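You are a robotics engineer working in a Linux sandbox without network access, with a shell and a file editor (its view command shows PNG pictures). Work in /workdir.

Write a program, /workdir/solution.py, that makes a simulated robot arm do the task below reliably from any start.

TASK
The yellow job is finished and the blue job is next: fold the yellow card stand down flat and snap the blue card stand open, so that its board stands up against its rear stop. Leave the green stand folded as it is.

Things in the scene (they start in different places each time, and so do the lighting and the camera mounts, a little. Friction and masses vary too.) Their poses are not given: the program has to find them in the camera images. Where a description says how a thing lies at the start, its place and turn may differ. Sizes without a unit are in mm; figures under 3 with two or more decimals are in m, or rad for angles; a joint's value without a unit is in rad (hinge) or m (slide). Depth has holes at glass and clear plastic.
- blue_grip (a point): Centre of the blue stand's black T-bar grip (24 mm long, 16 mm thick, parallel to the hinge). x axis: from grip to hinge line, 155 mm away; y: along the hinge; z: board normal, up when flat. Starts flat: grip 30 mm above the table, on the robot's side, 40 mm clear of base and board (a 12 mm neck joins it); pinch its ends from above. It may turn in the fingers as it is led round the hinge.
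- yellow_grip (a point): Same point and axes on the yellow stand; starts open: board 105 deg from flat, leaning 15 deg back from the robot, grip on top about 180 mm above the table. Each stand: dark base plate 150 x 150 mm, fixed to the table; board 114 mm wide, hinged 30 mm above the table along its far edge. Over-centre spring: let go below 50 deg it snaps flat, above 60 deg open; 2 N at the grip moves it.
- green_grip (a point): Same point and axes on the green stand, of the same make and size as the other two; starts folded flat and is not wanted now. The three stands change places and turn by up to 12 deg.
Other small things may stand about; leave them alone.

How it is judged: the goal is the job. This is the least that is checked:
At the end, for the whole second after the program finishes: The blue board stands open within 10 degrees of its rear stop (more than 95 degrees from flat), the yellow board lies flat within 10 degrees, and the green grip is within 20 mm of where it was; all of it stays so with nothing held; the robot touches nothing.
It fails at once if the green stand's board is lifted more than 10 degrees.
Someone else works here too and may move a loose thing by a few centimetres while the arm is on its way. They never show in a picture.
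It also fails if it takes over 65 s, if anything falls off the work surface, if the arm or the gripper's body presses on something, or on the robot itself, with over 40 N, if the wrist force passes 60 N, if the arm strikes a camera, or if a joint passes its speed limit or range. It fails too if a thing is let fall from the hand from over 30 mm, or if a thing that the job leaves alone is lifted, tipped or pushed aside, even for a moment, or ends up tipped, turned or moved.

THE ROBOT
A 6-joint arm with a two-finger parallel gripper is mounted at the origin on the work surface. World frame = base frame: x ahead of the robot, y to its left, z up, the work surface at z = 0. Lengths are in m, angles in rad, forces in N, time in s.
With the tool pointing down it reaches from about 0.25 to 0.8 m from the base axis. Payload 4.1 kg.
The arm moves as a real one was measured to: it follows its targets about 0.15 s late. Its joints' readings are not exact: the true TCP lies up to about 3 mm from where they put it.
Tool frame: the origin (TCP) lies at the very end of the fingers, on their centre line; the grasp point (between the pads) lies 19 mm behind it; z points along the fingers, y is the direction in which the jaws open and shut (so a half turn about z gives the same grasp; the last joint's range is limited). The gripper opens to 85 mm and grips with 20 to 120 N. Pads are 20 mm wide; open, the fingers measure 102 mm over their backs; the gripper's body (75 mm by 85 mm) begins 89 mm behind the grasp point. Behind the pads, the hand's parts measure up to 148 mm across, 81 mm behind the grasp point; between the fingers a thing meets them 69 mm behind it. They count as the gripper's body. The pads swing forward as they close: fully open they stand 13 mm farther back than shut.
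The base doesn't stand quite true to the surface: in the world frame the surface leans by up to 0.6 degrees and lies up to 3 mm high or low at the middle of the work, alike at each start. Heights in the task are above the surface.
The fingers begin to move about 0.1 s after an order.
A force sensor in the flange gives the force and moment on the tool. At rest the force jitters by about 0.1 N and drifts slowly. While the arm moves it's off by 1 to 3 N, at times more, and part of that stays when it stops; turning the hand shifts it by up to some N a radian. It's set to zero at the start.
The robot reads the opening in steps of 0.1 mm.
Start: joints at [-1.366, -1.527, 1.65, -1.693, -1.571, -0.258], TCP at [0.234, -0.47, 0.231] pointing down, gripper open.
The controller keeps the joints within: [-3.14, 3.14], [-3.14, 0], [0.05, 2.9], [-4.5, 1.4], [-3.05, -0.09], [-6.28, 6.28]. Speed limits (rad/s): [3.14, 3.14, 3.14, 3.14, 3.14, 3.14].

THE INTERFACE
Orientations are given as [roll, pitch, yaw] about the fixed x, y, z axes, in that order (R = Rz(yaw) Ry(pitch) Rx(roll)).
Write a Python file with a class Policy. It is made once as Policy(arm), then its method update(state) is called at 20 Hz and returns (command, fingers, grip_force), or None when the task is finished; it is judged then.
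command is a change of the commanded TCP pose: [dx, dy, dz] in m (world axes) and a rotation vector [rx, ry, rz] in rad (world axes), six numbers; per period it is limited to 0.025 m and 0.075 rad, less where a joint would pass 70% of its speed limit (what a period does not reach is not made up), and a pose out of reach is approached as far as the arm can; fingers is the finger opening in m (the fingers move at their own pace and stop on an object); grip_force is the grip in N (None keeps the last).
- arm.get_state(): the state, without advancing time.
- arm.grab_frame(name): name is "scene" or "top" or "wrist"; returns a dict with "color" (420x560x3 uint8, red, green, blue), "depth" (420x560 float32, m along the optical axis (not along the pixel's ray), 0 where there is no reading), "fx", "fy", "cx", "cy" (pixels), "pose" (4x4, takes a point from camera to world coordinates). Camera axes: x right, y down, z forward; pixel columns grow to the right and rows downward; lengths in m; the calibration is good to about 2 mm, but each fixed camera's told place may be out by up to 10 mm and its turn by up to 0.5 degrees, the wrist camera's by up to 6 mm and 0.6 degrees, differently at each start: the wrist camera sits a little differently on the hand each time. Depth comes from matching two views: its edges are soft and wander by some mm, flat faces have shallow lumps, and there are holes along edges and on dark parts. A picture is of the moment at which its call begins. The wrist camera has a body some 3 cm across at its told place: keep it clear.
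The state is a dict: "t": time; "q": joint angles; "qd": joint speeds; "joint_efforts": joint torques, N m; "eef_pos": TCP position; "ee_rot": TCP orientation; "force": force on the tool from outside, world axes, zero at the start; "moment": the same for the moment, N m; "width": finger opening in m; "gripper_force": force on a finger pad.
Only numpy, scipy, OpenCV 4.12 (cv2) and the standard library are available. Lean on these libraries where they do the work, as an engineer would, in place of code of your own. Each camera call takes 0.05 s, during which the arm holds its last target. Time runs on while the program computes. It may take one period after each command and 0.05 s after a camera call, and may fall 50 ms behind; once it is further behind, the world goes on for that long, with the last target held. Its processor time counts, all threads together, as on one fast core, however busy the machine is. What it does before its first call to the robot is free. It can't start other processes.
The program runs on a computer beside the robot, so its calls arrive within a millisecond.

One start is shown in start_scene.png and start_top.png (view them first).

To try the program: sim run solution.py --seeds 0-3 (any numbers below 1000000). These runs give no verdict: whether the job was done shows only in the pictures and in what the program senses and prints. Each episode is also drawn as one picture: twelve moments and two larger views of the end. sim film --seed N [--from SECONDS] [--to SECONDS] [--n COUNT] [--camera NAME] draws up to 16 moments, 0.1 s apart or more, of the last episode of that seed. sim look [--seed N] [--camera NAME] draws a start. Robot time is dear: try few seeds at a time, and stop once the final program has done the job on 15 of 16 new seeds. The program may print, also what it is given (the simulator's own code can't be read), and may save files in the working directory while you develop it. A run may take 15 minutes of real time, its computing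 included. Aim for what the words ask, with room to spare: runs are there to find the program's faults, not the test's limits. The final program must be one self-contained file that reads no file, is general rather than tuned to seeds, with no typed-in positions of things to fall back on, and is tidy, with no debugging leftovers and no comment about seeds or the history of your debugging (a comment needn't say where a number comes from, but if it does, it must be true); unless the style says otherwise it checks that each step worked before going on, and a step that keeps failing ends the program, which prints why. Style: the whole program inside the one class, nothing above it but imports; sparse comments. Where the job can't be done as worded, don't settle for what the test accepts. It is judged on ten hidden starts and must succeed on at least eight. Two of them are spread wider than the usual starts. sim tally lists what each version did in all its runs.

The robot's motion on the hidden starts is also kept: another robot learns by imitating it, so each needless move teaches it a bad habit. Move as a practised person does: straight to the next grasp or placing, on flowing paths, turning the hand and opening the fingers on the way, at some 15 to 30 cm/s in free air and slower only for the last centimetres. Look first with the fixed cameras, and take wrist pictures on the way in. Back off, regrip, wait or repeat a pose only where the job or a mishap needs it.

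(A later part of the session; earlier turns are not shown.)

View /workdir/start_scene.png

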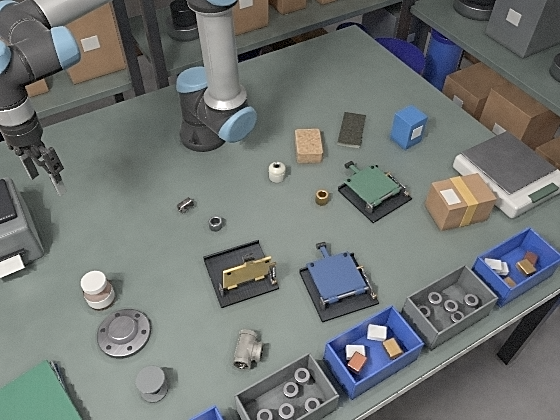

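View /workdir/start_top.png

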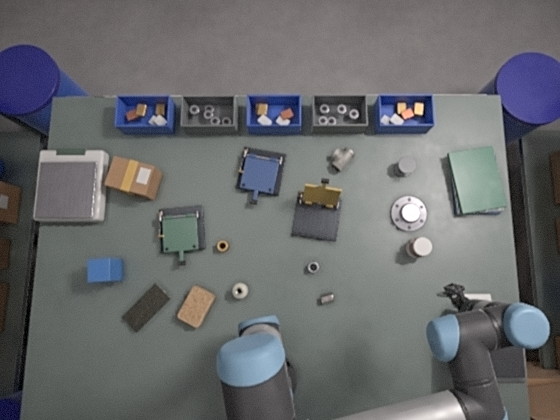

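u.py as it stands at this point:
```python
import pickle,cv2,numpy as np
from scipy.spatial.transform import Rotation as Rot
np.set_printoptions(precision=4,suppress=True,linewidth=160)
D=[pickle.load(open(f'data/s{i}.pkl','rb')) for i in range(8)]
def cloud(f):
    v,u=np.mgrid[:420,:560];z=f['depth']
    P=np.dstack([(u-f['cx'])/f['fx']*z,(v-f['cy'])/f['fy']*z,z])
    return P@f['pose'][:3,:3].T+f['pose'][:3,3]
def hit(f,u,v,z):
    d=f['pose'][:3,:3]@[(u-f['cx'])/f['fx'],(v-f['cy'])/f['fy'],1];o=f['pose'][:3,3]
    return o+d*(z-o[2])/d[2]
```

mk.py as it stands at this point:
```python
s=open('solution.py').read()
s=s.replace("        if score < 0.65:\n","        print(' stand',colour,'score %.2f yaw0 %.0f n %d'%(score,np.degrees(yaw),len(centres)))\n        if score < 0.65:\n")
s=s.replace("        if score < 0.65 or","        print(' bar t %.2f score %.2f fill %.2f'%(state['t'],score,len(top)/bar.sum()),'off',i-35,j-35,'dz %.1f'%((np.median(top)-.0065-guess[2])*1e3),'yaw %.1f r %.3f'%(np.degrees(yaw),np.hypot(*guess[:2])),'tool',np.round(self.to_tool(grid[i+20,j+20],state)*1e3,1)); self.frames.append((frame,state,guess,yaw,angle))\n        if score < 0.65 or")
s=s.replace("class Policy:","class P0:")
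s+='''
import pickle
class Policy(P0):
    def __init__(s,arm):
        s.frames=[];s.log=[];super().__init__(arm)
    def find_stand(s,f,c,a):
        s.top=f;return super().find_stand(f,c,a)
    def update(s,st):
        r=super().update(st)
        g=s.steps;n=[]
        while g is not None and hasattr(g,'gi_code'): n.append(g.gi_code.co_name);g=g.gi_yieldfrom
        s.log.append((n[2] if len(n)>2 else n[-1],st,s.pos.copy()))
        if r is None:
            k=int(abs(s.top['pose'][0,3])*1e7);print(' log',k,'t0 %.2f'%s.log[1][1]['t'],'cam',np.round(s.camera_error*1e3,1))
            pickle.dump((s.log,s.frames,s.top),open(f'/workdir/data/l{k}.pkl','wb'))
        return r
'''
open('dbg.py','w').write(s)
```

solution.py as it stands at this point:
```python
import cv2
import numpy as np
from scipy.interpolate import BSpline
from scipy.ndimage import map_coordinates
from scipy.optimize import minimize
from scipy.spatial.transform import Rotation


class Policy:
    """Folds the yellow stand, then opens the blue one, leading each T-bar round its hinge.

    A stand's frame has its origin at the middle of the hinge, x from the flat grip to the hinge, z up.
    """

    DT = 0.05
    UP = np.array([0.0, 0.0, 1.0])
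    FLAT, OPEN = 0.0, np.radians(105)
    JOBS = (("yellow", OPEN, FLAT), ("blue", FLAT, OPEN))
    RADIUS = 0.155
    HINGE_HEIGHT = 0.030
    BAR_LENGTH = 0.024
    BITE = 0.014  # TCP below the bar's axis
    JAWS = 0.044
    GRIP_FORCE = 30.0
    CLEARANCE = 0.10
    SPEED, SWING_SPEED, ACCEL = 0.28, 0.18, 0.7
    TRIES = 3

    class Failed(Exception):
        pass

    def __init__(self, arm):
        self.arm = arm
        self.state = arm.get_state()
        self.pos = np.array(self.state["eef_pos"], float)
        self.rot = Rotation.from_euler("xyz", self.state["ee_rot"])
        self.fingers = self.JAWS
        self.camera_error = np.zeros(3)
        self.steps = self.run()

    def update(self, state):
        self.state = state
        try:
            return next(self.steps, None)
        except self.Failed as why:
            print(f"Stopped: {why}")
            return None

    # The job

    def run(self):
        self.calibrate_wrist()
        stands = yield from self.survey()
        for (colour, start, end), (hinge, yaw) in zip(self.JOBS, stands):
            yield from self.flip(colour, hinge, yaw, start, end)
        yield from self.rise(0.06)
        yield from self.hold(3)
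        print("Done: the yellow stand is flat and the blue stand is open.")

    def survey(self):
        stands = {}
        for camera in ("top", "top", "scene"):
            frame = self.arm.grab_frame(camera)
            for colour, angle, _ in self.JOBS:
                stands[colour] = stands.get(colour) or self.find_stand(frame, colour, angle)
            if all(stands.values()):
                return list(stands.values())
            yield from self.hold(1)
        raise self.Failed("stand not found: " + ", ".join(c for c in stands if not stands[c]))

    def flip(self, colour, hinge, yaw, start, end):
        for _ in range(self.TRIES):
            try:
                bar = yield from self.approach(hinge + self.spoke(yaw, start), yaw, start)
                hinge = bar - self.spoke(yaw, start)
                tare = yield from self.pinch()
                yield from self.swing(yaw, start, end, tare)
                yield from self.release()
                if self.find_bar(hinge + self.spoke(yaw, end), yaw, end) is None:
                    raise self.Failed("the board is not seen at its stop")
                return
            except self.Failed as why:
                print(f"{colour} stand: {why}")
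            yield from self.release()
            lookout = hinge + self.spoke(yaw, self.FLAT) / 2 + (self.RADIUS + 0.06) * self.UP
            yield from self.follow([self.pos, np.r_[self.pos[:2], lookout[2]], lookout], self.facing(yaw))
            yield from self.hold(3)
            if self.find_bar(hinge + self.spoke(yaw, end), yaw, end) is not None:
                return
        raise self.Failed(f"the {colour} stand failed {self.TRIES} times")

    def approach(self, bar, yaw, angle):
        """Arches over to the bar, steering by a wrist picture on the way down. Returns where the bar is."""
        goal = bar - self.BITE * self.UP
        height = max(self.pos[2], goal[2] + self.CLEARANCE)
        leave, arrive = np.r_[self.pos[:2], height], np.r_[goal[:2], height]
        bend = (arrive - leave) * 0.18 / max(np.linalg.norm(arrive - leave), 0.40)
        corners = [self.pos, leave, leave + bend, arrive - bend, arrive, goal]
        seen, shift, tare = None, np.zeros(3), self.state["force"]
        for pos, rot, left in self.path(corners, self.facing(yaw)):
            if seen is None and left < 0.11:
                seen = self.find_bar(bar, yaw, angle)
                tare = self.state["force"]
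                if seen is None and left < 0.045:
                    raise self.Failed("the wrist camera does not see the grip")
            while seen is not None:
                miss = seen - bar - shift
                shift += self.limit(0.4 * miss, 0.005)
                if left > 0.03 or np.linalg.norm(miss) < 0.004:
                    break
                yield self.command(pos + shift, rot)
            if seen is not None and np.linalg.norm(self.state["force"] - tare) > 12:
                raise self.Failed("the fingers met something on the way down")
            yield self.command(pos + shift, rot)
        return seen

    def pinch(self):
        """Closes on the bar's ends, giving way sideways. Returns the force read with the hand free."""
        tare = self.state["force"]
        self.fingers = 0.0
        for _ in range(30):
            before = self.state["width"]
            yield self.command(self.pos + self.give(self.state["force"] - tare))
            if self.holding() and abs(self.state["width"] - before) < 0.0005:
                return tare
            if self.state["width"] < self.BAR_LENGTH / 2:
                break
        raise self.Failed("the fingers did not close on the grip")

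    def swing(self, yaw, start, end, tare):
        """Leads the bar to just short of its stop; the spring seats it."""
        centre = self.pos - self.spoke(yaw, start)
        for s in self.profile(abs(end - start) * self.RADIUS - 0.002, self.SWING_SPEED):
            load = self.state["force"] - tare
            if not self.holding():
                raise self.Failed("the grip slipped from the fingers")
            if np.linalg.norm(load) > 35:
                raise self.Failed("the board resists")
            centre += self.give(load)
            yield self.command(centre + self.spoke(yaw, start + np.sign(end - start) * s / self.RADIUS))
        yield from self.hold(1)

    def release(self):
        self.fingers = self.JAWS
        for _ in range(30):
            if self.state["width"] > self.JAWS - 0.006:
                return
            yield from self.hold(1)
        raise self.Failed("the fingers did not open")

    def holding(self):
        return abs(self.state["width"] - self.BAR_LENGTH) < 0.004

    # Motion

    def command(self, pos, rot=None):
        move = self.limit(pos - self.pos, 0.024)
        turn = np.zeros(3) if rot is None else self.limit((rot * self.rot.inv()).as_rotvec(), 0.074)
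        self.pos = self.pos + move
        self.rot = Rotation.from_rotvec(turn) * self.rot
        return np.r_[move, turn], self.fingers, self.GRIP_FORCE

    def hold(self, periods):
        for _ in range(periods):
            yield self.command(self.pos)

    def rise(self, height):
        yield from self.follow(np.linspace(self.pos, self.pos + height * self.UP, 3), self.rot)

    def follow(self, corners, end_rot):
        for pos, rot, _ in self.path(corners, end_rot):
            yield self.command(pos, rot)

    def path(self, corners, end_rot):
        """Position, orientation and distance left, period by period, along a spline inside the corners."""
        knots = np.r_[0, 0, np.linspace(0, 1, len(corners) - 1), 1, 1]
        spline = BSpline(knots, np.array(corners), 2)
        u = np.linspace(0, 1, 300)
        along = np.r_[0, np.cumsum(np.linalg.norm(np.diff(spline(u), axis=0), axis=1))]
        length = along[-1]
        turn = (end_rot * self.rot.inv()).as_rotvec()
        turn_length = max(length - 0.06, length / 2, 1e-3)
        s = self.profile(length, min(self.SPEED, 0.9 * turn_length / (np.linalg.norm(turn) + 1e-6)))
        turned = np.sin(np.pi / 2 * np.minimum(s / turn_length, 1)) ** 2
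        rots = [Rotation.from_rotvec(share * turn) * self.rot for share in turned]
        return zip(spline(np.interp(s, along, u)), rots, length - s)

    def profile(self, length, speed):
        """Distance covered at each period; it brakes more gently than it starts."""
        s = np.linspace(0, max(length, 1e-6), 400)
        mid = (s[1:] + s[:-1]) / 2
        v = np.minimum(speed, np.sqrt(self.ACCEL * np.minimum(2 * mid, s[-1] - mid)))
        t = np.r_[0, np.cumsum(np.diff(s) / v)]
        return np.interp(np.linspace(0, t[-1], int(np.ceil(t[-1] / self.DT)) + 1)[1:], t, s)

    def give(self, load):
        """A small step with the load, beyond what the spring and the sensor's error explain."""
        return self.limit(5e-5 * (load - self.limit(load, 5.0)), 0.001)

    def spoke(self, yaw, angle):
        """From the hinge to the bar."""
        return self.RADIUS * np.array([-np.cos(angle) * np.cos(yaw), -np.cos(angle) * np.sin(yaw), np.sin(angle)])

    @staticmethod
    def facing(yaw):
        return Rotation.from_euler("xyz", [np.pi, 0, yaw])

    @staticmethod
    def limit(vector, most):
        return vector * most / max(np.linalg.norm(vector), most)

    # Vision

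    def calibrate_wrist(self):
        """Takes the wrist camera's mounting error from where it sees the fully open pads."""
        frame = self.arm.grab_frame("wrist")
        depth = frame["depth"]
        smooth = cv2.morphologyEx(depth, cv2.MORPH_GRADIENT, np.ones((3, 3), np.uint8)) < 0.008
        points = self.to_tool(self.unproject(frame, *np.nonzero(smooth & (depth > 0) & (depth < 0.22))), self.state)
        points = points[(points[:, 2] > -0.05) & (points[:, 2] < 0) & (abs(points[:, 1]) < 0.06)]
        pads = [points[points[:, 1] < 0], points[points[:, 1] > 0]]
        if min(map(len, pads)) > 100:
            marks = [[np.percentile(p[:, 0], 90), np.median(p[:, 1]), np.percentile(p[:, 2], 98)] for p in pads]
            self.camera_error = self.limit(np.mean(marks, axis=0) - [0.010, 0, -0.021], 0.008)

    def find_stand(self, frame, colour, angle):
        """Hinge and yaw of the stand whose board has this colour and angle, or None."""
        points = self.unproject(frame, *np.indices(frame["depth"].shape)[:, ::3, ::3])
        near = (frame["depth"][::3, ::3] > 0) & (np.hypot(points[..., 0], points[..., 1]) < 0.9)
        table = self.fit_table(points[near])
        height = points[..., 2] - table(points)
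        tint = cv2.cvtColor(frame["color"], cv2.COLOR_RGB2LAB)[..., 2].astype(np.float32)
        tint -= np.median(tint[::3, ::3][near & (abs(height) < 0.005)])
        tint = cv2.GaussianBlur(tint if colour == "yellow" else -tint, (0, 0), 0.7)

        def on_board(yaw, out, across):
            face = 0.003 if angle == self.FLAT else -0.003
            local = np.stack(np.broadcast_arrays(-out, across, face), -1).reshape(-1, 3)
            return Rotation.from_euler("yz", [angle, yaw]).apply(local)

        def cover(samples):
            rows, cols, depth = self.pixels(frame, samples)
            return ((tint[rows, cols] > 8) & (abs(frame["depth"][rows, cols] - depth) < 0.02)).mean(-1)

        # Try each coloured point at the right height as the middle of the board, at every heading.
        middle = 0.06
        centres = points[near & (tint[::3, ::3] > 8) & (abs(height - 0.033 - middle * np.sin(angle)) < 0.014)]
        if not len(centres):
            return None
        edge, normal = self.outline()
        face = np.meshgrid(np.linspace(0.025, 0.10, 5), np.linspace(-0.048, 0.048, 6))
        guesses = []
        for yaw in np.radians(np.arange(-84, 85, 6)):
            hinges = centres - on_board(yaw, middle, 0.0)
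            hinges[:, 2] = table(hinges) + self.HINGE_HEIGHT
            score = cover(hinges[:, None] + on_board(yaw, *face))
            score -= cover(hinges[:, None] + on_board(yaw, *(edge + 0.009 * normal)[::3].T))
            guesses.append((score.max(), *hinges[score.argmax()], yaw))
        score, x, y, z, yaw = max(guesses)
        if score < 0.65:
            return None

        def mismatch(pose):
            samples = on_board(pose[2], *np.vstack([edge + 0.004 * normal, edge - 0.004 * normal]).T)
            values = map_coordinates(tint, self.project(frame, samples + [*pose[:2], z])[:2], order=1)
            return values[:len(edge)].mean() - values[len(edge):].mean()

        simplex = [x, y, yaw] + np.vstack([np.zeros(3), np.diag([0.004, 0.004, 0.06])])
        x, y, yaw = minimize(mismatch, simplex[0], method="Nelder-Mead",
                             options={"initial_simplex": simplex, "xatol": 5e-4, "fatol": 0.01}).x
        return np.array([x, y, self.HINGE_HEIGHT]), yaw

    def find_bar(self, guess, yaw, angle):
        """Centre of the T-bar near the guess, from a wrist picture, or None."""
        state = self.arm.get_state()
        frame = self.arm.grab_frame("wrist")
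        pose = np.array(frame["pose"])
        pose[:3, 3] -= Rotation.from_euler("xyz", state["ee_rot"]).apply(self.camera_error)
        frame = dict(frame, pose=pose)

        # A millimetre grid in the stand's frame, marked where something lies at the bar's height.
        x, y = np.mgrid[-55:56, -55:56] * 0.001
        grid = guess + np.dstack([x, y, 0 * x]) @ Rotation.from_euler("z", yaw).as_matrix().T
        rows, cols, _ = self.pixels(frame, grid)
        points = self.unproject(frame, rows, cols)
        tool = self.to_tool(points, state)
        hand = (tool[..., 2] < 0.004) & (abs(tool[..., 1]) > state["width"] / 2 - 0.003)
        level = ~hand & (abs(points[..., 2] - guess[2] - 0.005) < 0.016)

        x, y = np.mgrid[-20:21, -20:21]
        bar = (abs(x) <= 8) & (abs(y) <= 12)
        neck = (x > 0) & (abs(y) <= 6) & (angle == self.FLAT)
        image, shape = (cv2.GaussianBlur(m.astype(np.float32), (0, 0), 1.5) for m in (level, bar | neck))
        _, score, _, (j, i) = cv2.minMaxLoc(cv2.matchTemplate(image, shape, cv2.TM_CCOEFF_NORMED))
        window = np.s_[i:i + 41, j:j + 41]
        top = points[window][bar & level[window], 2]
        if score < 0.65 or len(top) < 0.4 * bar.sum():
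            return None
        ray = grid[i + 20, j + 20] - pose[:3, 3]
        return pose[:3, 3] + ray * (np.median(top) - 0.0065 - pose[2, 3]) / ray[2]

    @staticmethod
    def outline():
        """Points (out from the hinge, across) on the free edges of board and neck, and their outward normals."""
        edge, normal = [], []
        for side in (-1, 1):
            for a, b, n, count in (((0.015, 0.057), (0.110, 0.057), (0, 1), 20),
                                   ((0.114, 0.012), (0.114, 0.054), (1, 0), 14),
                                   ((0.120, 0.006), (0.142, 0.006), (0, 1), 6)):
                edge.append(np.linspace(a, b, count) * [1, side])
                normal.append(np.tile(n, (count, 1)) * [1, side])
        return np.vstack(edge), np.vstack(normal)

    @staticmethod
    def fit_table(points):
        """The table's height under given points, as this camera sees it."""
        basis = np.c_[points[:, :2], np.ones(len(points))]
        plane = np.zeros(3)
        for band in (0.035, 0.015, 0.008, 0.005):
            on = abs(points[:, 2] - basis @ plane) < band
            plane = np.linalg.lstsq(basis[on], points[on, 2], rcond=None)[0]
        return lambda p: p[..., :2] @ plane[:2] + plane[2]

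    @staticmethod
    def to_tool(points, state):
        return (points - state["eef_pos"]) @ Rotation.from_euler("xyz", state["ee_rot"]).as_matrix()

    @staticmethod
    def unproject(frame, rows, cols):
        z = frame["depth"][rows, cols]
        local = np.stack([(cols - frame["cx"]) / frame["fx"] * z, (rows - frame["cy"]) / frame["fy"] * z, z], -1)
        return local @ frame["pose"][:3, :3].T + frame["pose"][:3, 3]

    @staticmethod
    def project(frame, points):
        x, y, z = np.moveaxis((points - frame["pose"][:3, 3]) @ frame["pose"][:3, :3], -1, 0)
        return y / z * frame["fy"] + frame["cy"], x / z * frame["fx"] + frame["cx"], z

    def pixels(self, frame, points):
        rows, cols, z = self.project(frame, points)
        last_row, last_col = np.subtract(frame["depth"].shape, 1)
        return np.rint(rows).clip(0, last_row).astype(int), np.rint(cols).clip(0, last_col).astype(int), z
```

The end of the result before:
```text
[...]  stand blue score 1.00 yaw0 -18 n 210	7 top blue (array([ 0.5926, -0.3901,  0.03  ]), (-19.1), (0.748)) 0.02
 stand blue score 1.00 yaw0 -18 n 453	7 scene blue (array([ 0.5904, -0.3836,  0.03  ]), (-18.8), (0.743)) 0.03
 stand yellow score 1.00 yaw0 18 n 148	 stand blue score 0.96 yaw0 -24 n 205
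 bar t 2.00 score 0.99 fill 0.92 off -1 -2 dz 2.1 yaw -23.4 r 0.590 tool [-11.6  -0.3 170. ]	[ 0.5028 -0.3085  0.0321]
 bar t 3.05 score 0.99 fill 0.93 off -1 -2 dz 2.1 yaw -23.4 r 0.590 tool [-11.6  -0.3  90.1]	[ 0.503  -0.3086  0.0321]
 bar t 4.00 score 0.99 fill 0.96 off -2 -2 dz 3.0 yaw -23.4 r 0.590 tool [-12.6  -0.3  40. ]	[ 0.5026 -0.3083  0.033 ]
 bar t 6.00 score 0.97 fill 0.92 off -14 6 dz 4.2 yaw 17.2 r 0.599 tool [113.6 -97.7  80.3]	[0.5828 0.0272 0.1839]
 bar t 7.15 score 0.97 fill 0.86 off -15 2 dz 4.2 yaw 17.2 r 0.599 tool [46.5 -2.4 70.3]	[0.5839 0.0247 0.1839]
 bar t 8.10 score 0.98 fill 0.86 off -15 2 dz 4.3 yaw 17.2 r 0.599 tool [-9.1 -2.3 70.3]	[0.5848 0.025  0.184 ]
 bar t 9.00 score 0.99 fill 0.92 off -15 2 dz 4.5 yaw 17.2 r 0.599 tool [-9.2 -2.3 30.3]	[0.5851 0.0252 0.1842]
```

```bash
cd /workdir; python - <<'E'
s=open('solution.py').read()
s=s.replace('''        near = (frame["depth"][::3, ::3] > 0) & (np.hypot(points[..., 0], points[..., 1]) < 0.9)
''','''        near = (points[..., 0] > 0.15) & (np.hypot(points[..., 0], points[..., 1]) < 0.92)
''').replace("        if score < 0.65:\n","        if score < 0.7:\n")
open('solution.py','w').write(s)
s=open('mk.py').read().replace("if score < 0.65:","if score < 0.7:");open('mk.py','w').write(s)
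from u import *
def fk(q,d,a):
    T=np.eye(4)
    for t,di,ai,al in zip(q,d,a,[np.pi/2,0,0,np.pi/2,-np.pi/2,0]):
        c,s,ca,sa=np.cos(t),np.sin(t),np.cos(al),np.sin(al)
        T=T@np.array([[c,-s*ca,s*sa,ai*c],[s,c*ca,-c*sa,ai*s],[0,sa,ca,di],[0,0,0,1]])
    return T[:3,3]
st=D[0]['state'];print(st['eef_pos'],fk(st['q'],[.1625,0,0,.1333,.0997,.0996],[0,-.425,-.3922,0,0,0]),fk(st['q'],[.089159,0,0,.10915,.09465,.0823],[0,-.425,-.39225,0,0,0]))
E
cat > lg.py <<'E'
from u import *
import sys
L,F,_=pickle.load(open(f'data/l{sys.argv[1]}.pkl','rb'));pp=None
for n,s,p in L[::int(sys.argv[2])]:
    v=0 if pp is None else np.linalg.norm(s['eef_pos']-pp['eef_pos'])/(s['t']-pp['t']);pp=s
    print('%5.2f %-8s'%(s['t'],n),np.round(s['eef_pos']*1e3).astype(int),'v%.2f'%v,np.round(s['force'],1),'w%.1f g%.0f q3 %.2f'%(s['width']*1e3,s['gripper_force'],s['q'][2]))
E
python mk.py; sim run dbg.py --seeds 0; python lg.py 3115684 2
```

```text
[ 0.2344 -0.4698  0.2312] [-0.2337  0.4698  0.4396] [-0.209   0.4698  0.3835]
seed 0: ran (13.0 s, 0.1 s of it while the program computed)
  peaks (forces smoothed over 0.04 s; joint_speed as a share of its limit): {'wrist_N': 10.73, 'joint_speed': 0.24}
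  printed:
    numpy/_core/fromnumeric.py:3860: RuntimeWarning: Mean of empty slice.
      return _methods._mean(a, axis=axis, dtype=dtype,
    numpy/_core/_methods.py:144: RuntimeWarning: invalid value encountered in scalar divide
      ret = ret.dtype.type(ret / rcount)
     stand yellow score 1.00 yaw0 18 n 148
     stand blue score 0.96 yaw0 -24 n 225
     bar t 2.45 score 1.00 fill 0.00 off 17 -33 dz nan yaw 17.2 r 0.599 tool [ 90.5 -32.3  85.9]
     bar t 2.55 score 0.98 fill 0.84 off -15 4 dz 4.8 yaw 17.2 r 0.599 tool [ 38.7 -48.2  83.4]
     bar t 5.95 score 0.99 fill 0.90 off 3 -3 dz -1.6 yaw 17.2 r 0.399 tool [  3.4   1.  -10.1]
     bar t 7.30 score 0.97 fill 0.96 off 0 -3 dz 2.8 yaw -23.4 r 0.590 tool [52.4 71.7 86.3]
     bar t 10.75 score 0.99 fill 0.90 off -2 0 dz 1.5 yaw -23.4 r 0.784 tool [  1.7   1.2 -12.2]
    Done: the yellow stand is flat and the blue stand is open.
     log 3115684 t0 0.25 cam [-3.   1.2 -0.3]
seed 0 drawn, picture: /workdir/pics/film_10_0.png
1 run
 0.00 approach [ 234 -470  231] v0.00 [0. 0. 0.] w85.4 g0 q3 1.65
 0.30 approach [ 234 -470  231] v0.00 [-0.3 -0.2 -0.4] w85.4 g0 q3 1.65
 0.40 approach [ 235 -469  235] v0.03 [-0.6 -0.4 -0.7] w72.0 g0 q3 1.64
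 0.50 approach [ 237 -466  243] v0.09 [-0.9 -1.  -0.6] w57.0 g0 q3 1.63
 0.60 approach [ 244 -456  252] v0.15 [-1.6 -1.4 -0. ] w44.3 g0 q3 1.62
 0.70 approach [ 257 -440  259] v0.22 [-1.8 -0.8  0.2] w44.0 g0 q3 1.62
 0.80 approach [ 272 -420  264] v0.26 [-1.4 -0.1 -0.3] w44.0 g0 q3 1.63
 0.90 approach [ 288 -398  265] v0.27 [-1.5 -0.7 -0.2] w44.0 g0 q3 1.65
 1.00 approach [ 304 -375  266] v0.28 [-1.3  0.  -0.9] w44.0 g0 q3 1.67
 1.10 approach [ 321 -353  266] v0.28 [-1.7 -0.1 -0.5] w44.0 g0 q3 1.68
 1.20 approach [ 337 -331  266] v0.28 [-1.4  0.8 -0.6] w44.0 g0 q3 1.69
 1.30 approach [ 354 -308  266] v0.28 [-4.  -0.4 -0.4] w44.0 g0 q3 1.70
 1.40 approach [ 370 -286  266] v0.28 [-3.4  1.1 -0.7] w44.0 g0 q3 1.70
 1.50 approach [ 387 -263  266] v0.28 [-3.8  0.5 -0.2] w44.0 g0 q3 1.70
 1.60 approach [ 403 -241  266] v0.28 [-4.5  0.3 -0.1] w44.0 g0 q3 1.70
 1.70 approach [ 419 -218  266] v0.28 [-5.2 -1.2 -0.3] w44.0 g0 q3 1.69
 1.80 approach [ 436 -196  266] v0.28 [-6.3 -1.1 -0.5] w44.0 g0 q3 1.68
 1.90 approach [ 452 -174  266] v0.28 [-5.6 -2.2 -0.1] w44.0 g0 q3 1.67
 2.00 approach [ 469 -151  266] v0.28 [-6.6 -2.5  0. ] w44.0 g0 q3 1.65
 2.10 approach [ 485 -129  266] v0.28 [-7.3 -2.8  0.6] w44.0 g0 q3 1.62
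 2.20 approach [ 502 -106  266] v0.28 [-8.6 -3.4 -0.1] w44.0 g0 q3 1.60
 2.30 approach [518 -84 266] v0.28 [-7.6 -2.5  0.5] w44.0 g0 q3 1.57
 2.40 approach [534 -61 266] v0.28 [-7.6 -3.9 -0.8] w44.0 g0 q3 1.53
 2.55 approach [557 -30 263] v0.26 [-7.3 -3.5 -0.2] w44.0 g0 q3 1.49
 2.70 approach [571 -10 257] v0.16 [-7.5 -4.3 -0.1] w44.0 g0 q3 1.47
 2.80 approach [575   2 247] v0.16 [-7.  -4.4  0. ] w44.0 g0 q3 1.48
 2.90 approach [578  13 233] v0.18 [-7.1 -4.5  0.7] w44.0 g0 q3 1.50
 3.00 approach [581  19 217] v0.18 [-8.  -5.3  0.3] w44.0 g0 q3 1.53
 3.10 approach [582  23 202] v0.15 [-7.2 -3.3  0.3] w44.0 g0 q3 1.56
 3.20 approach [583  25 190] v0.13 [-8.  -4.6 -0.2] w44.0 g0 q3 1.58
 3.30 approach [584  26 180] v0.09 [-7.7 -4.4 -0.5] w44.0 g0 q3 1.60
 3.40 pinch    [584  26 174] v0.06 [-8.1 -4.4  0.1] w44.0 g0 q3 1.61
 3.50 pinch    [584  26 172] v0.03 [-7.8 -3.8 -0.1] w38.0 g0 q3 1.61
 3.60 pinch    [584  26 171] v0.01 [ -6.6 -12.7   9.3] w23.2 g12 q3 1.61
 3.70 swing    [584  25 171] v0.00 [-9.5 -6.4  4.5] w22.0 g32 q3 1.61
 3.80 swing    [584  25 171] v0.00 [-4.6 -5.4  0.6] w22.0 g31 q3 1.61
 3.90 swing    [581  25 172] v0.03 [-2.8 -5.3 -0.7] w22.0 g31 q3 1.62
 4.00 swing    [573  22 174] v0.08 [-2.7 -4.4 -0.3] w22.0 g31 q3 1.64
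 4.10 swing    [560  18 175] v0.14 [-2.2 -6.2  0.1] w22.0 g31 q3 1.68
 4.20 swing    [544  13 176] v0.17 [-2.1 -7.   0.8] w22.0 g31 q3 1.72
 4.30 swing    [528   7 175] v0.17 [-2.4 -7.6  0.6] w22.0 g31 q3 1.76
 4.40 swing    [511   2 172] v0.17 [-3.8 -7.7  1.7] w22.0 g31 q3 1.81
 4.50 swing    [495  -3 167] v0.17 [-3.9 -8.7  3.2] w22.0 g32 q3 1.86
 4.60 swing    [480  -8 160] v0.18 [-5.1 -9.   5.7] w22.0 g32 q3 1.91
 4.70 swing    [465 -13 151] v0.18 [ -7.7 -10.7   7.7] w22.0 g32 q3 1.96
 4.80 swing    [452 -17 140] v0.18 [ -8.8 -10.7   6.6] w22.0 g32 q3 2.01
 4.90 swing    [440 -21 128] v0.18 [ -8.4 -10.7   5.8] w22.0 g32 q3 2.06
 5.00 swing    [429 -24 115] v0.18 [ -9.2 -10.4   5. ] w22.0 g32 q3 2.11
 5.10 swing    [419 -27 100] v0.18 [-11.8  -9.9   3.8] w22.0 g32 q3 2.16
 5.20 swing    [411 -30  85] v0.18 [-11.6 -10.8   2.9] w22.0 g32 q3 2.20
 5.30 swing    [405 -32  69] v0.17 [ -9.6 -10.    1.4] w22.0 g32 q3 2.24
 5.40 swing    [402 -33  54] v0.15 [-8.9 -8.8 -0.4] w22.0 g32 q3 2.28
 5.50 swing    [399 -34  42] v0.12 [-7.6 -9.5 -0.2] w22.0 g32 q3 2.30
 5.60 swing    [398 -34  34] v0.09 [-6.6 -9.2 -0. ] w22.0 g31 q3 2.31
 5.70 release  [398 -34  28] v0.06 [-5.8 -9.4 -0.4] w22.0 g31 q3 2.32
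 5.80 release  [398 -34  26] v0.02 [-5.1 -9.1 -0.4] w22.0 g31 q3 2.33
 5.90 release  [398 -34  25] v0.01 [-7.6 -4.3  0.4] w35.5 g0 q3 2.33
 6.05 approach [398 -34  25] v0.00 [-7.5 -4.4  0.1] w44.0 g0 q3 2.33
 6.15 approach [397 -34  26] v0.01 [-7.4 -4.2 -0.6] w44.0 g0 q3 2.33
 6.25 approach [397 -34  32] v0.06 [-8.3 -4.2 -1.2] w44.0 g0 q3 2.32
 6.35 approach [398 -35  44] v0.12 [-8.1 -4.  -0.7] w44.0 g0 q3 2.30
 6.45 approach [399 -38  62] v0.19 [-8.2 -2.9 -1.3] w44.0 g0 q3 2.27
 6.55 approach [403 -47  84] v0.24 [-9.4 -3.7 -0.4] w44.0 g0 q3 2.22
 6.65 approach [410 -63 102] v0.26 [-7.  -2.9  0.4] w44.0 g0 q3 2.17
 6.75 approach [419 -86 112] v0.26 [-7.3 -2.8  0.9] w44.0 g0 q3 2.12
 6.85 approach [ 428 -110  115] v0.27 [-5.9 -2.5  1.3] w44.0 g0 q3 2.08
 6.95 approach [ 438 -136  116] v0.27 [-7.3 -1.9  0.7] w44.0 g0 q3 2.04
 7.05 approach [ 448 -162  116] v0.28 [-6.4 -2.2  0.7] w44.0 g0 q3 2.00
 7.15 approach [ 458 -187  116] v0.28 [-5.5 -0.6  1.2] w44.0 g0 q3 1.95
 7.25 approach [ 468 -213  116] v0.28 [-6.2 -0.5 -1.1] w44.0 g0 q3 1.90
 7.40 approach [ 482 -250  115] v0.26 [-5.2 -1.3  1.1] w44.0 g0 q3 1.83
 7.50 approach [ 489 -268  111] v0.20 [-5.  -0.3  1.4] w44.0 g0 q3 1.80
 7.60 approach [ 495 -285   99] v0.22 [-4.5 -1.   0.4] w44.0 g0 q3 1.78
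 7.70 approach [ 499 -297   82] v0.21 [-4.7 -0.7 -0.4] w44.0 g0 q3 1.77
 7.80 approach [ 501 -303   65] v0.19 [-4.3 -0.5  0.2] w44.0 g0 q3 1.78
 7.90 approach [ 502 -307   50] v0.16 [-4.6  0.   0.4] w44.0 g0 q3 1.79
 8.00 approach [ 503 -308   37] v0.12 [-5.2 -0.7  0. ] w44.0 g0 q3 1.80
 8.10 approach [ 503 -309   28] v0.09 [-4.4 -0.3  0.2] w44.0 g0 q3 1.81
 8.20 pinch    [ 503 -309   22] v0.06 [-4.9 -0.6  0. ] w44.0 g0 q3 1.81
 8.30 pinch    [ 503 -309   20] v0.03 [-4.5 -0.8  0.1] w38.0 g0 q3 1.82
 8.40 pinch    [ 503 -309   19] v0.01 [-2.7 11.3 10.7] w23.2 g11 q3 1.82
 8.50 swing    [ 504 -308   19] v0.00 [-6.6  4.2  7.4] w22.1 g31 q3 1.82
 8.60 swing    [ 504 -308   20] v0.00 [-2.  -1.2 -2.7] w22.1 g31 q3 1.82
 8.70 swing    [ 504 -308   23] v0.03 [-0.3 -3.1 -4.8] w22.1 g30 q3 1.81
 8.80 swing    [ 504 -308   31] v0.08 [-2.1 -2.  -5.8] w22.1 g30 q3 1.80
 8.90 swing    [ 505 -309   45] v0.14 [-7.7 -0.6 -4.7] w22.1 g30 q3 1.78
 9.00 swing    [ 509 -311   61] v0.16 [-11.7   1.4  -1.9] w22.1 g30 q3 1.75
 9.10 swing    [ 514 -313   77] v0.17 [-13.3   3.   -1. ] w22.1 g31 q3 1.71
 9.20 swing    [ 521 -316   93] v0.18 [-11.8   2.4  -0.3] w22.1 g31 q3 1.67
 9.30 swing    [ 529 -320  108] v0.18 [-10.6   2.3  -0.2] w22.1 g31 q3 1.62
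 9.40 swing    [ 539 -324  122] v0.18 [-10.1   2.    1.3] w22.1 g31 q3 1.56
 9.50 swing    [ 551 -329  134] v0.18 [-9.8  2.8  1.8] w22.1 g31 q3 1.50
 9.60 swing    [ 563 -334  146] v0.18 [-8.   2.2  4.2] w22.1 g31 q3 1.44
 9.70 swing    [ 577 -340  155] v0.18 [-8.2  3.2  3.8] w22.1 g31 q3 1.37
 9.80 swing    [ 592 -346  163] v0.18 [-7.5  3.3  4.9] w22.1 g31 q3 1.30
 9.90 swing    [ 607 -353  169] v0.18 [-7.4  3.4  4.7] w22.1 g31 q3 1.23
10.00 swing    [ 623 -360  173] v0.18 [-5.9  3.3  4.6] w22.1 g31 q3 1.15
10.10 swing    [ 639 -366  175] v0.17 [-4.2  2.1  6. ] w22.1 g31 q3 1.08
10.20 swing    [ 653 -372  175] v0.15 [-4.5  1.9  5.2] w22.1 g31 q3 1.01
10.30 swing    [ 664 -377  174] v0.12 [-3.4  0.7  6.1] w22.1 g32 q3 0.96
10.40 swing    [ 672 -380  173] v0.09 [-3.5  1.1  5.4] w22.1 g32 q3 0.92
10.50 release  [ 677 -382  172] v0.05 [-2.9  0.4  6. ] w22.1 g32 q3 0.89
10.60 release  [ 679 -383  171] v0.02 [-2.8  0.2  5.4] w22.1 g31 q3 0.88
10.70 release  [ 679 -384  170] v0.01 [-4.5 -0.6  0.2] w35.5 g0 q3 0.88
10.85 follow   [ 680 -384  170] v0.00 [-5.  -0.5  0.1] w44.0 g0 q3 0.88
10.95 follow   [ 680 -384  171] v0.01 [-4.6 -0.7 -0.7] w44.0 g0 q3 0.87
11.05 follow   [ 680 -384  176] v0.05 [-4.1 -0.5 -1.1] w44.0 g0 q3 0.86
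11.15 follow   [ 680 -384  186] v0.10 [-5.2 -0.6 -1.5] w44.0 g0 q3 0.84
11.25 follow   [ 680 -384  199] v0.13 [-4.7 -0.4 -0.1] w44.0 g0 q3 0.80
11.35 follow   [ 680 -384  210] v0.12 [-5.2 -0.6 -0.1] w44.0 g0 q3 0.77
11.45 follow   [ 680 -384  220] v0.09 [-4.7 -0.9 -0.8] w44.0 g0 q3 0.74
11.55 hold     [ 680 -384  226] v0.06 [-4.6 -0.4 -0.2] w44.0 g0 q3 0.72
11.65 hold     [ 680 -384  229] v0.03 [-4.7 -0.5  0.3] w44.0 g0 q3 0.71
```

View /workdir/pics/film_10_0.png

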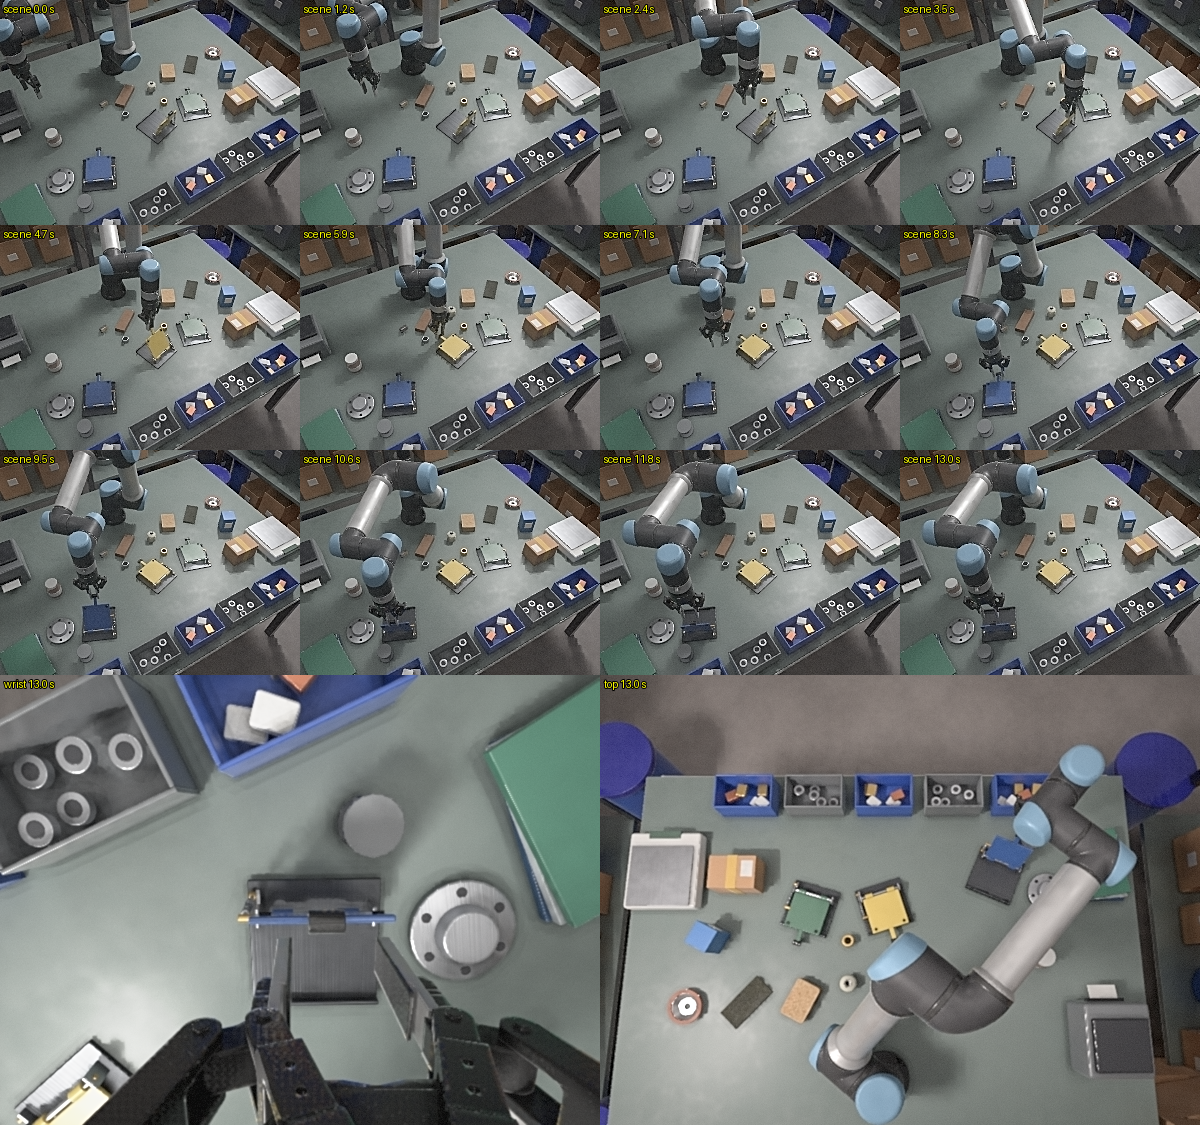

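```bash
cd /workdir; python - <<'E'
s=open('solution.py').read()
def rep(a,b):
    global s
    assert s.count(a)==1,a
    s=s.replace(a,b)
a=s.index("    def flip(");b=s.index("    def pinch(")
s=s[:a]+'''    def flip(self, colour, hinge, yaw, start, end):
        rot = self.facing(hinge, yaw)
        for _ in range(self.TRIES):
            try:
                bar = yield from self.approach(hinge + self.spoke(yaw, start), yaw, start, rot)
                hinge = bar - self.spoke(yaw, start)
                tare = yield from self.pinch()
                yield from self.swing(yaw, start, end, tare)
                yield from self.release()
                if self.rests_at(hinge, yaw, end):
                    return
                raise self.Failed("the board is not seen at its stop")
            except self.Failed as why:
                print(f"{colour} stand: {why}")
            # After a mishap, look from above the swing to see which way the board has snapped.
            yield from self.release()
            lookout = hinge + self.spoke(yaw, self.FLAT) / 2 + (self.RADIUS + 0.06) * self.UP
            yield from self.follow([self.pos, np.r_[self.pos[:2], lookout[2]], lookout], rot)
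            yield from self.hold(6)
            self.pos = np.array(self.state["eef_pos"], float)
            if self.rests_at(hinge, yaw, end):
                return
        raise self.Failed(f"the {colour} stand failed {self.TRIES} times")

    def approach(self, bar, yaw, angle, end_rot):
        """Arches over to the bar, steering by a wrist picture on the way down. Returns where the bar is."""
        goal = bar - self.BITE * self.UP
        height = max(self.pos[2], goal[2] + self.CLEARANCE)
        leave, arrive = np.r_[self.pos[:2], height], np.r_[goal[:2], height]
        bend = (arrive - leave) * 0.18 / max(np.linalg.norm(arrive - leave), 0.40)
        corners = [self.pos, leave, leave + bend, arrive - bend, arrive, bar + end_rot.apply([0, 0, self.BITE])]
        seen, tare, shift = None, None, np.zeros(3)
        for pos, rot, left in self.path(corners, end_rot):
            if seen is None and left < 0.11:
                seen, tare = self.find_bar(bar, yaw, angle), self.state["force"]
            if seen is not None:
                shift += self.limit(0.4 * (seen - bar - shift), 0.005)
                if np.linalg.norm(self.state["force"] - tare) > 12:
                    raise self.Failed("the fingers met something on the way down")
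            elif left < 0.06:
                raise self.Failed("the wrist camera does not see the grip")
            yield self.command(pos + shift, rot)
        yield from self.hold(1)
        return seen

'''+s[b:]
rep('''        goal = bar - self.BITE * self.UP
''','''        goal = bar + end_rot.apply([0, 0, self.BITE])
''')
rep("arrive, bar + end_rot.apply([0, 0, self.BITE])]","arrive, goal]")
rep('''self.BAR_LENGTH) < 0.004
''','''self.BAR_LENGTH) < 0.005

    def rests_at(self, hinge, yaw, angle):
        expected = hinge + self.spoke(yaw, angle)
        bar = self.find_bar(expected, yaw, angle)
        return bar is not None and np.linalg.norm(bar - expected) < 0.02
''')
rep('''    @staticmethod
    def facing(yaw):
        return Rotation.from_euler("xyz", [np.pi, 0, yaw])
''','''    def facing(self, hinge, yaw):
        """Jaws along the hinge, fingers down, or slanted outwards if the swing nears the end of reach."""
        reach = np.linalg.norm((hinge + self.spoke(yaw, self.OPEN))[:2])
        return Rotation.from_euler("xyz", [np.pi, -np.clip(4 * (reach - 0.77), 0, 0.3), yaw])
''')
rep("_, score, _, (j, i) = cv2.minMaxLoc(cv2.matchTemplate(image, shape, cv2.TM_CCOEFF_NORMED))\n","misfit, _, (j, i), _ = cv2.minMaxLoc(cv2.matchTemplate(image, shape, cv2.TM_SQDIFF))\n        score = 1 - misfit / np.sum(shape ** 2)\n")
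rep("if score < 0.65 or","if score < 0.5 or")
rep("TCP below the bar's axis","TCP beyond the bar's axis")
rep("GRIP_FORCE = 30.0","GRIP_FORCE = 25.0")
open('solution.py','w').write(s)
s=open('mk.py').read().replace("if score < 0.65 or","if score < 0.5 or");open('mk.py','w').write(s)
E
python mk.py; sim run dbg.py --seeds 1-6
```

```text
seed 1: ran (12.4 s, 0.1 s of it while the program computed)
  peaks (forces smoothed over 0.04 s; joint_speed as a share of its limit): {'wrist_N': 11.51, 'joint_speed': 0.2}
  printed:
     stand yellow score 0.97 yaw0 -6 n 140
     stand blue score 0.89 yaw0 30 n 248
     bar t 1.95 score 0.95 fill 0.81 off 1 -10 dz 3.6 yaw -10.0 r 0.676 tool [ 66.1 -60.3  85.9]
     bar t 5.45 score 0.99 fill 0.95 off 4 -6 dz -1.7 yaw -10.0 r 0.487 tool [ 4.5  1.5 -9.6]
     bar t 6.65 score 0.99 fill 0.96 off 2 -14 dz 3.1 yaw 35.8 r 0.544 tool [ 68.4 -42.3  86.1]
     bar t 10.15 score 0.97 fill 0.87 off -1 -2 dz 1.8 yaw 35.8 r 0.724 tool [  3.4   1.8 -11.9]
    Done: the yellow stand is flat and the blue stand is open.
     log 2890474 t0 0.25 cam [-1.8 -4.2 -1.7]
seed 2: ran (13.55 s, 0.1 s of it while the program computed)
  peaks (forces smoothed over 0.04 s; joint_speed as a share of its limit): {'wrist_N': 12.32, 'joint_speed': 0.24}
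  printed:
     stand yellow score 0.97 yaw0 18 n 142
     stand blue score 0.93 yaw0 0 n 216
     bar t 2.90 score 0.97 fill 0.88 off -15 3 dz 4.4 yaw 13.2 r 0.674 tool [ 51.5 -69.6  86. ]
     bar t 6.40 score 0.99 fill 0.94 off 3 -6 dz -1.4 yaw 13.2 r 0.464 tool [ 3.5  1.6 -9.9]
     bar t 7.80 score 0.98 fill 0.96 off -7 1 dz 3.2 yaw 5.4 r 0.520 tool [-25.  -86.1  86. ]
     bar t 11.30 score 0.98 fill 0.90 off -2 2 dz 1.9 yaw 5.4 r 0.675 tool [  2.5   0.5 -11.6]
    Done: the yellow stand is flat and the blue stand is open.
     log 3039460 t0 0.25 cam [-3.8  0.7  0.4]
seed 3: ran (12.01 s, 0.11 s of it while the program computed)
  peaks (forces smoothed over 0.04 s; joint_speed as a share of its limit): {'wrist_N': 11.5, 'joint_speed': 0.22}
  printed:
     stand yellow score 0.97 yaw0 -12 n 138
     stand blue score 0.96 yaw0 0 n 225
     bar t 1.71 score 0.95 fill 0.84 off -10 7 dz 3.1 yaw -21.9 r 0.654 tool [ 41.4 -80.   85.7]
     bar t 5.21 score 0.98 fill 0.94 off 3 -6 dz -0.8 yaw -21.9 r 0.449 tool [ 3.4  1.1 -8.9]
     bar t 6.26 score 0.98 fill 0.97 off 4 10 dz 2.9 yaw -0.1 r 0.524 tool [ 45.7 -73.5  86. ]
     bar t 9.76 score 0.98 fill 0.91 off -1 -2 dz 1.9 yaw -0.1 r 0.721 tool [  3.3   1.2 -12.1]
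    Done: the yellow stand is flat and the blue stand is open.
     log 3165100 t0 0.26 cam [ 0.3 -0.  -1.5]
seed 4: ran (12.85 s, 0.1 s of it while the program computed)
  peaks (forces smoothed over 0.04 s; joint_speed as a share of its limit): {'wrist_N': 9.96, 'joint_speed': 0.29}
  printed:
     stand yellow score 1.00 yaw0 18 n 135
     stand blue score 0.93 yaw0 -6 n 251
     bar t 2.40 score 0.91 fill 0.77 off 0 2 dz 3.6 yaw 9.6 r 0.629 tool [ 66.8 -66.9  85.8]
     bar t 5.90 score 0.98 fill 0.93 off 3 -5 dz -0.9 yaw 9.6 r 0.439 tool [  3.5   1.6 -10.3]
     bar t 7.10 score 0.98 fill 0.97 off 7 1 dz 3.3 yaw -2.7 r 0.511 tool [ 21.1 -78.7  86.1]
     bar t 10.60 score 0.98 fill 0.90 off -1 1 dz 1.4 yaw -2.7 r 0.702 tool [  2.8   0.5 -11.9]
    Done: the yellow stand is flat and the blue stand is open.
     log 2909176 t0 0.25 cam [ 1.6 -0.2  4.4]
seed 5: ran (15.59 s, 0.09 s of it while the program computed)
  peaks (forces smoothed over 0.04 s; joint_speed as a share of its limit): {'wrist_N': 14.46, 'joint_speed': 0.25}
  printed:
     stand yellow score 0.97 yaw0 0 n 148
     stand blue score 0.96 yaw0 18 n 231
     bar t 3.59 score 0.94 fill 0.84 off -8 2 dz 3.9 yaw 4.0 r 0.718 tool [ 32.  -90.   86.2]
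     bar t 7.09 score 0.98 fill 0.93 off 2 8 dz -0.6 yaw 4.0 r 0.551 tool [ 1.7  0.1 -9.3]
     bar t 9.84 score 0.94 fill 0.94 off 5 -2 dz 0.9 yaw 16.2 r 0.543 tool [-14.2  95.   85.8]
     bar t 13.34 score 0.98 fill 0.92 off -1 2 dz 2.2 yaw 16.2 r 0.689 tool [  2.6   0.9 -11.6]
    Done: the yellow stand is flat and the blue stand is open.
     log 3011136 t0 0.24 cam [4.3 1.5 2.7]
seed 6: ran (14.19 s, 0.09 s of it while the program computed)
  peaks (forces smoothed over 0.04 s; joint_speed as a share of its limit): {'wrist_N': 14.09, 'joint_speed': 0.29}
  printed:
     stand yellow score 1.00 yaw0 12 n 145
     stand blue score 1.00 yaw0 -18 n 248
     bar t 2.89 score 0.95 fill 0.86 off -3 5 dz 4.7 yaw 11.9 r 0.556 tool [ 44.7 -87.6  86. ]
     bar t 6.39 score 0.99 fill 0.97 off 4 4 dz -1.0 yaw 11.9 r 0.365 tool [ 4.3  0.7 -9.2]
     bar t 8.44 score 0.95 fill 0.92 off 3 2 dz 1.7 yaw -15.3 r 0.444 tool [23.2 88.6 85.9]
     bar t 11.94 score 0.99 fill 0.95 off -2 -1 dz 2.2 yaw -15.3 r 0.624 tool [  1.1   1.9 -12.1]
    Done: the yellow stand is flat and the blue stand is open.
     log 3264914 t0 0.24 cam [-0.2  1.5 -1.9]
seed 1 drawn, picture: /workdir/pics/film_16_1.png
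seed 2 drawn, picture: /workdir/pics/film_16_2.png
seed 3 drawn, picture: /workdir/pics/film_16_3.png
seed 4 drawn, picture: /workdir/pics/film_16_4.png
seed 5 drawn, picture: /workdir/pics/film_16_5.png
seed 6 drawn, picture: /workdir/pics/film_16_6.png
6 run
```

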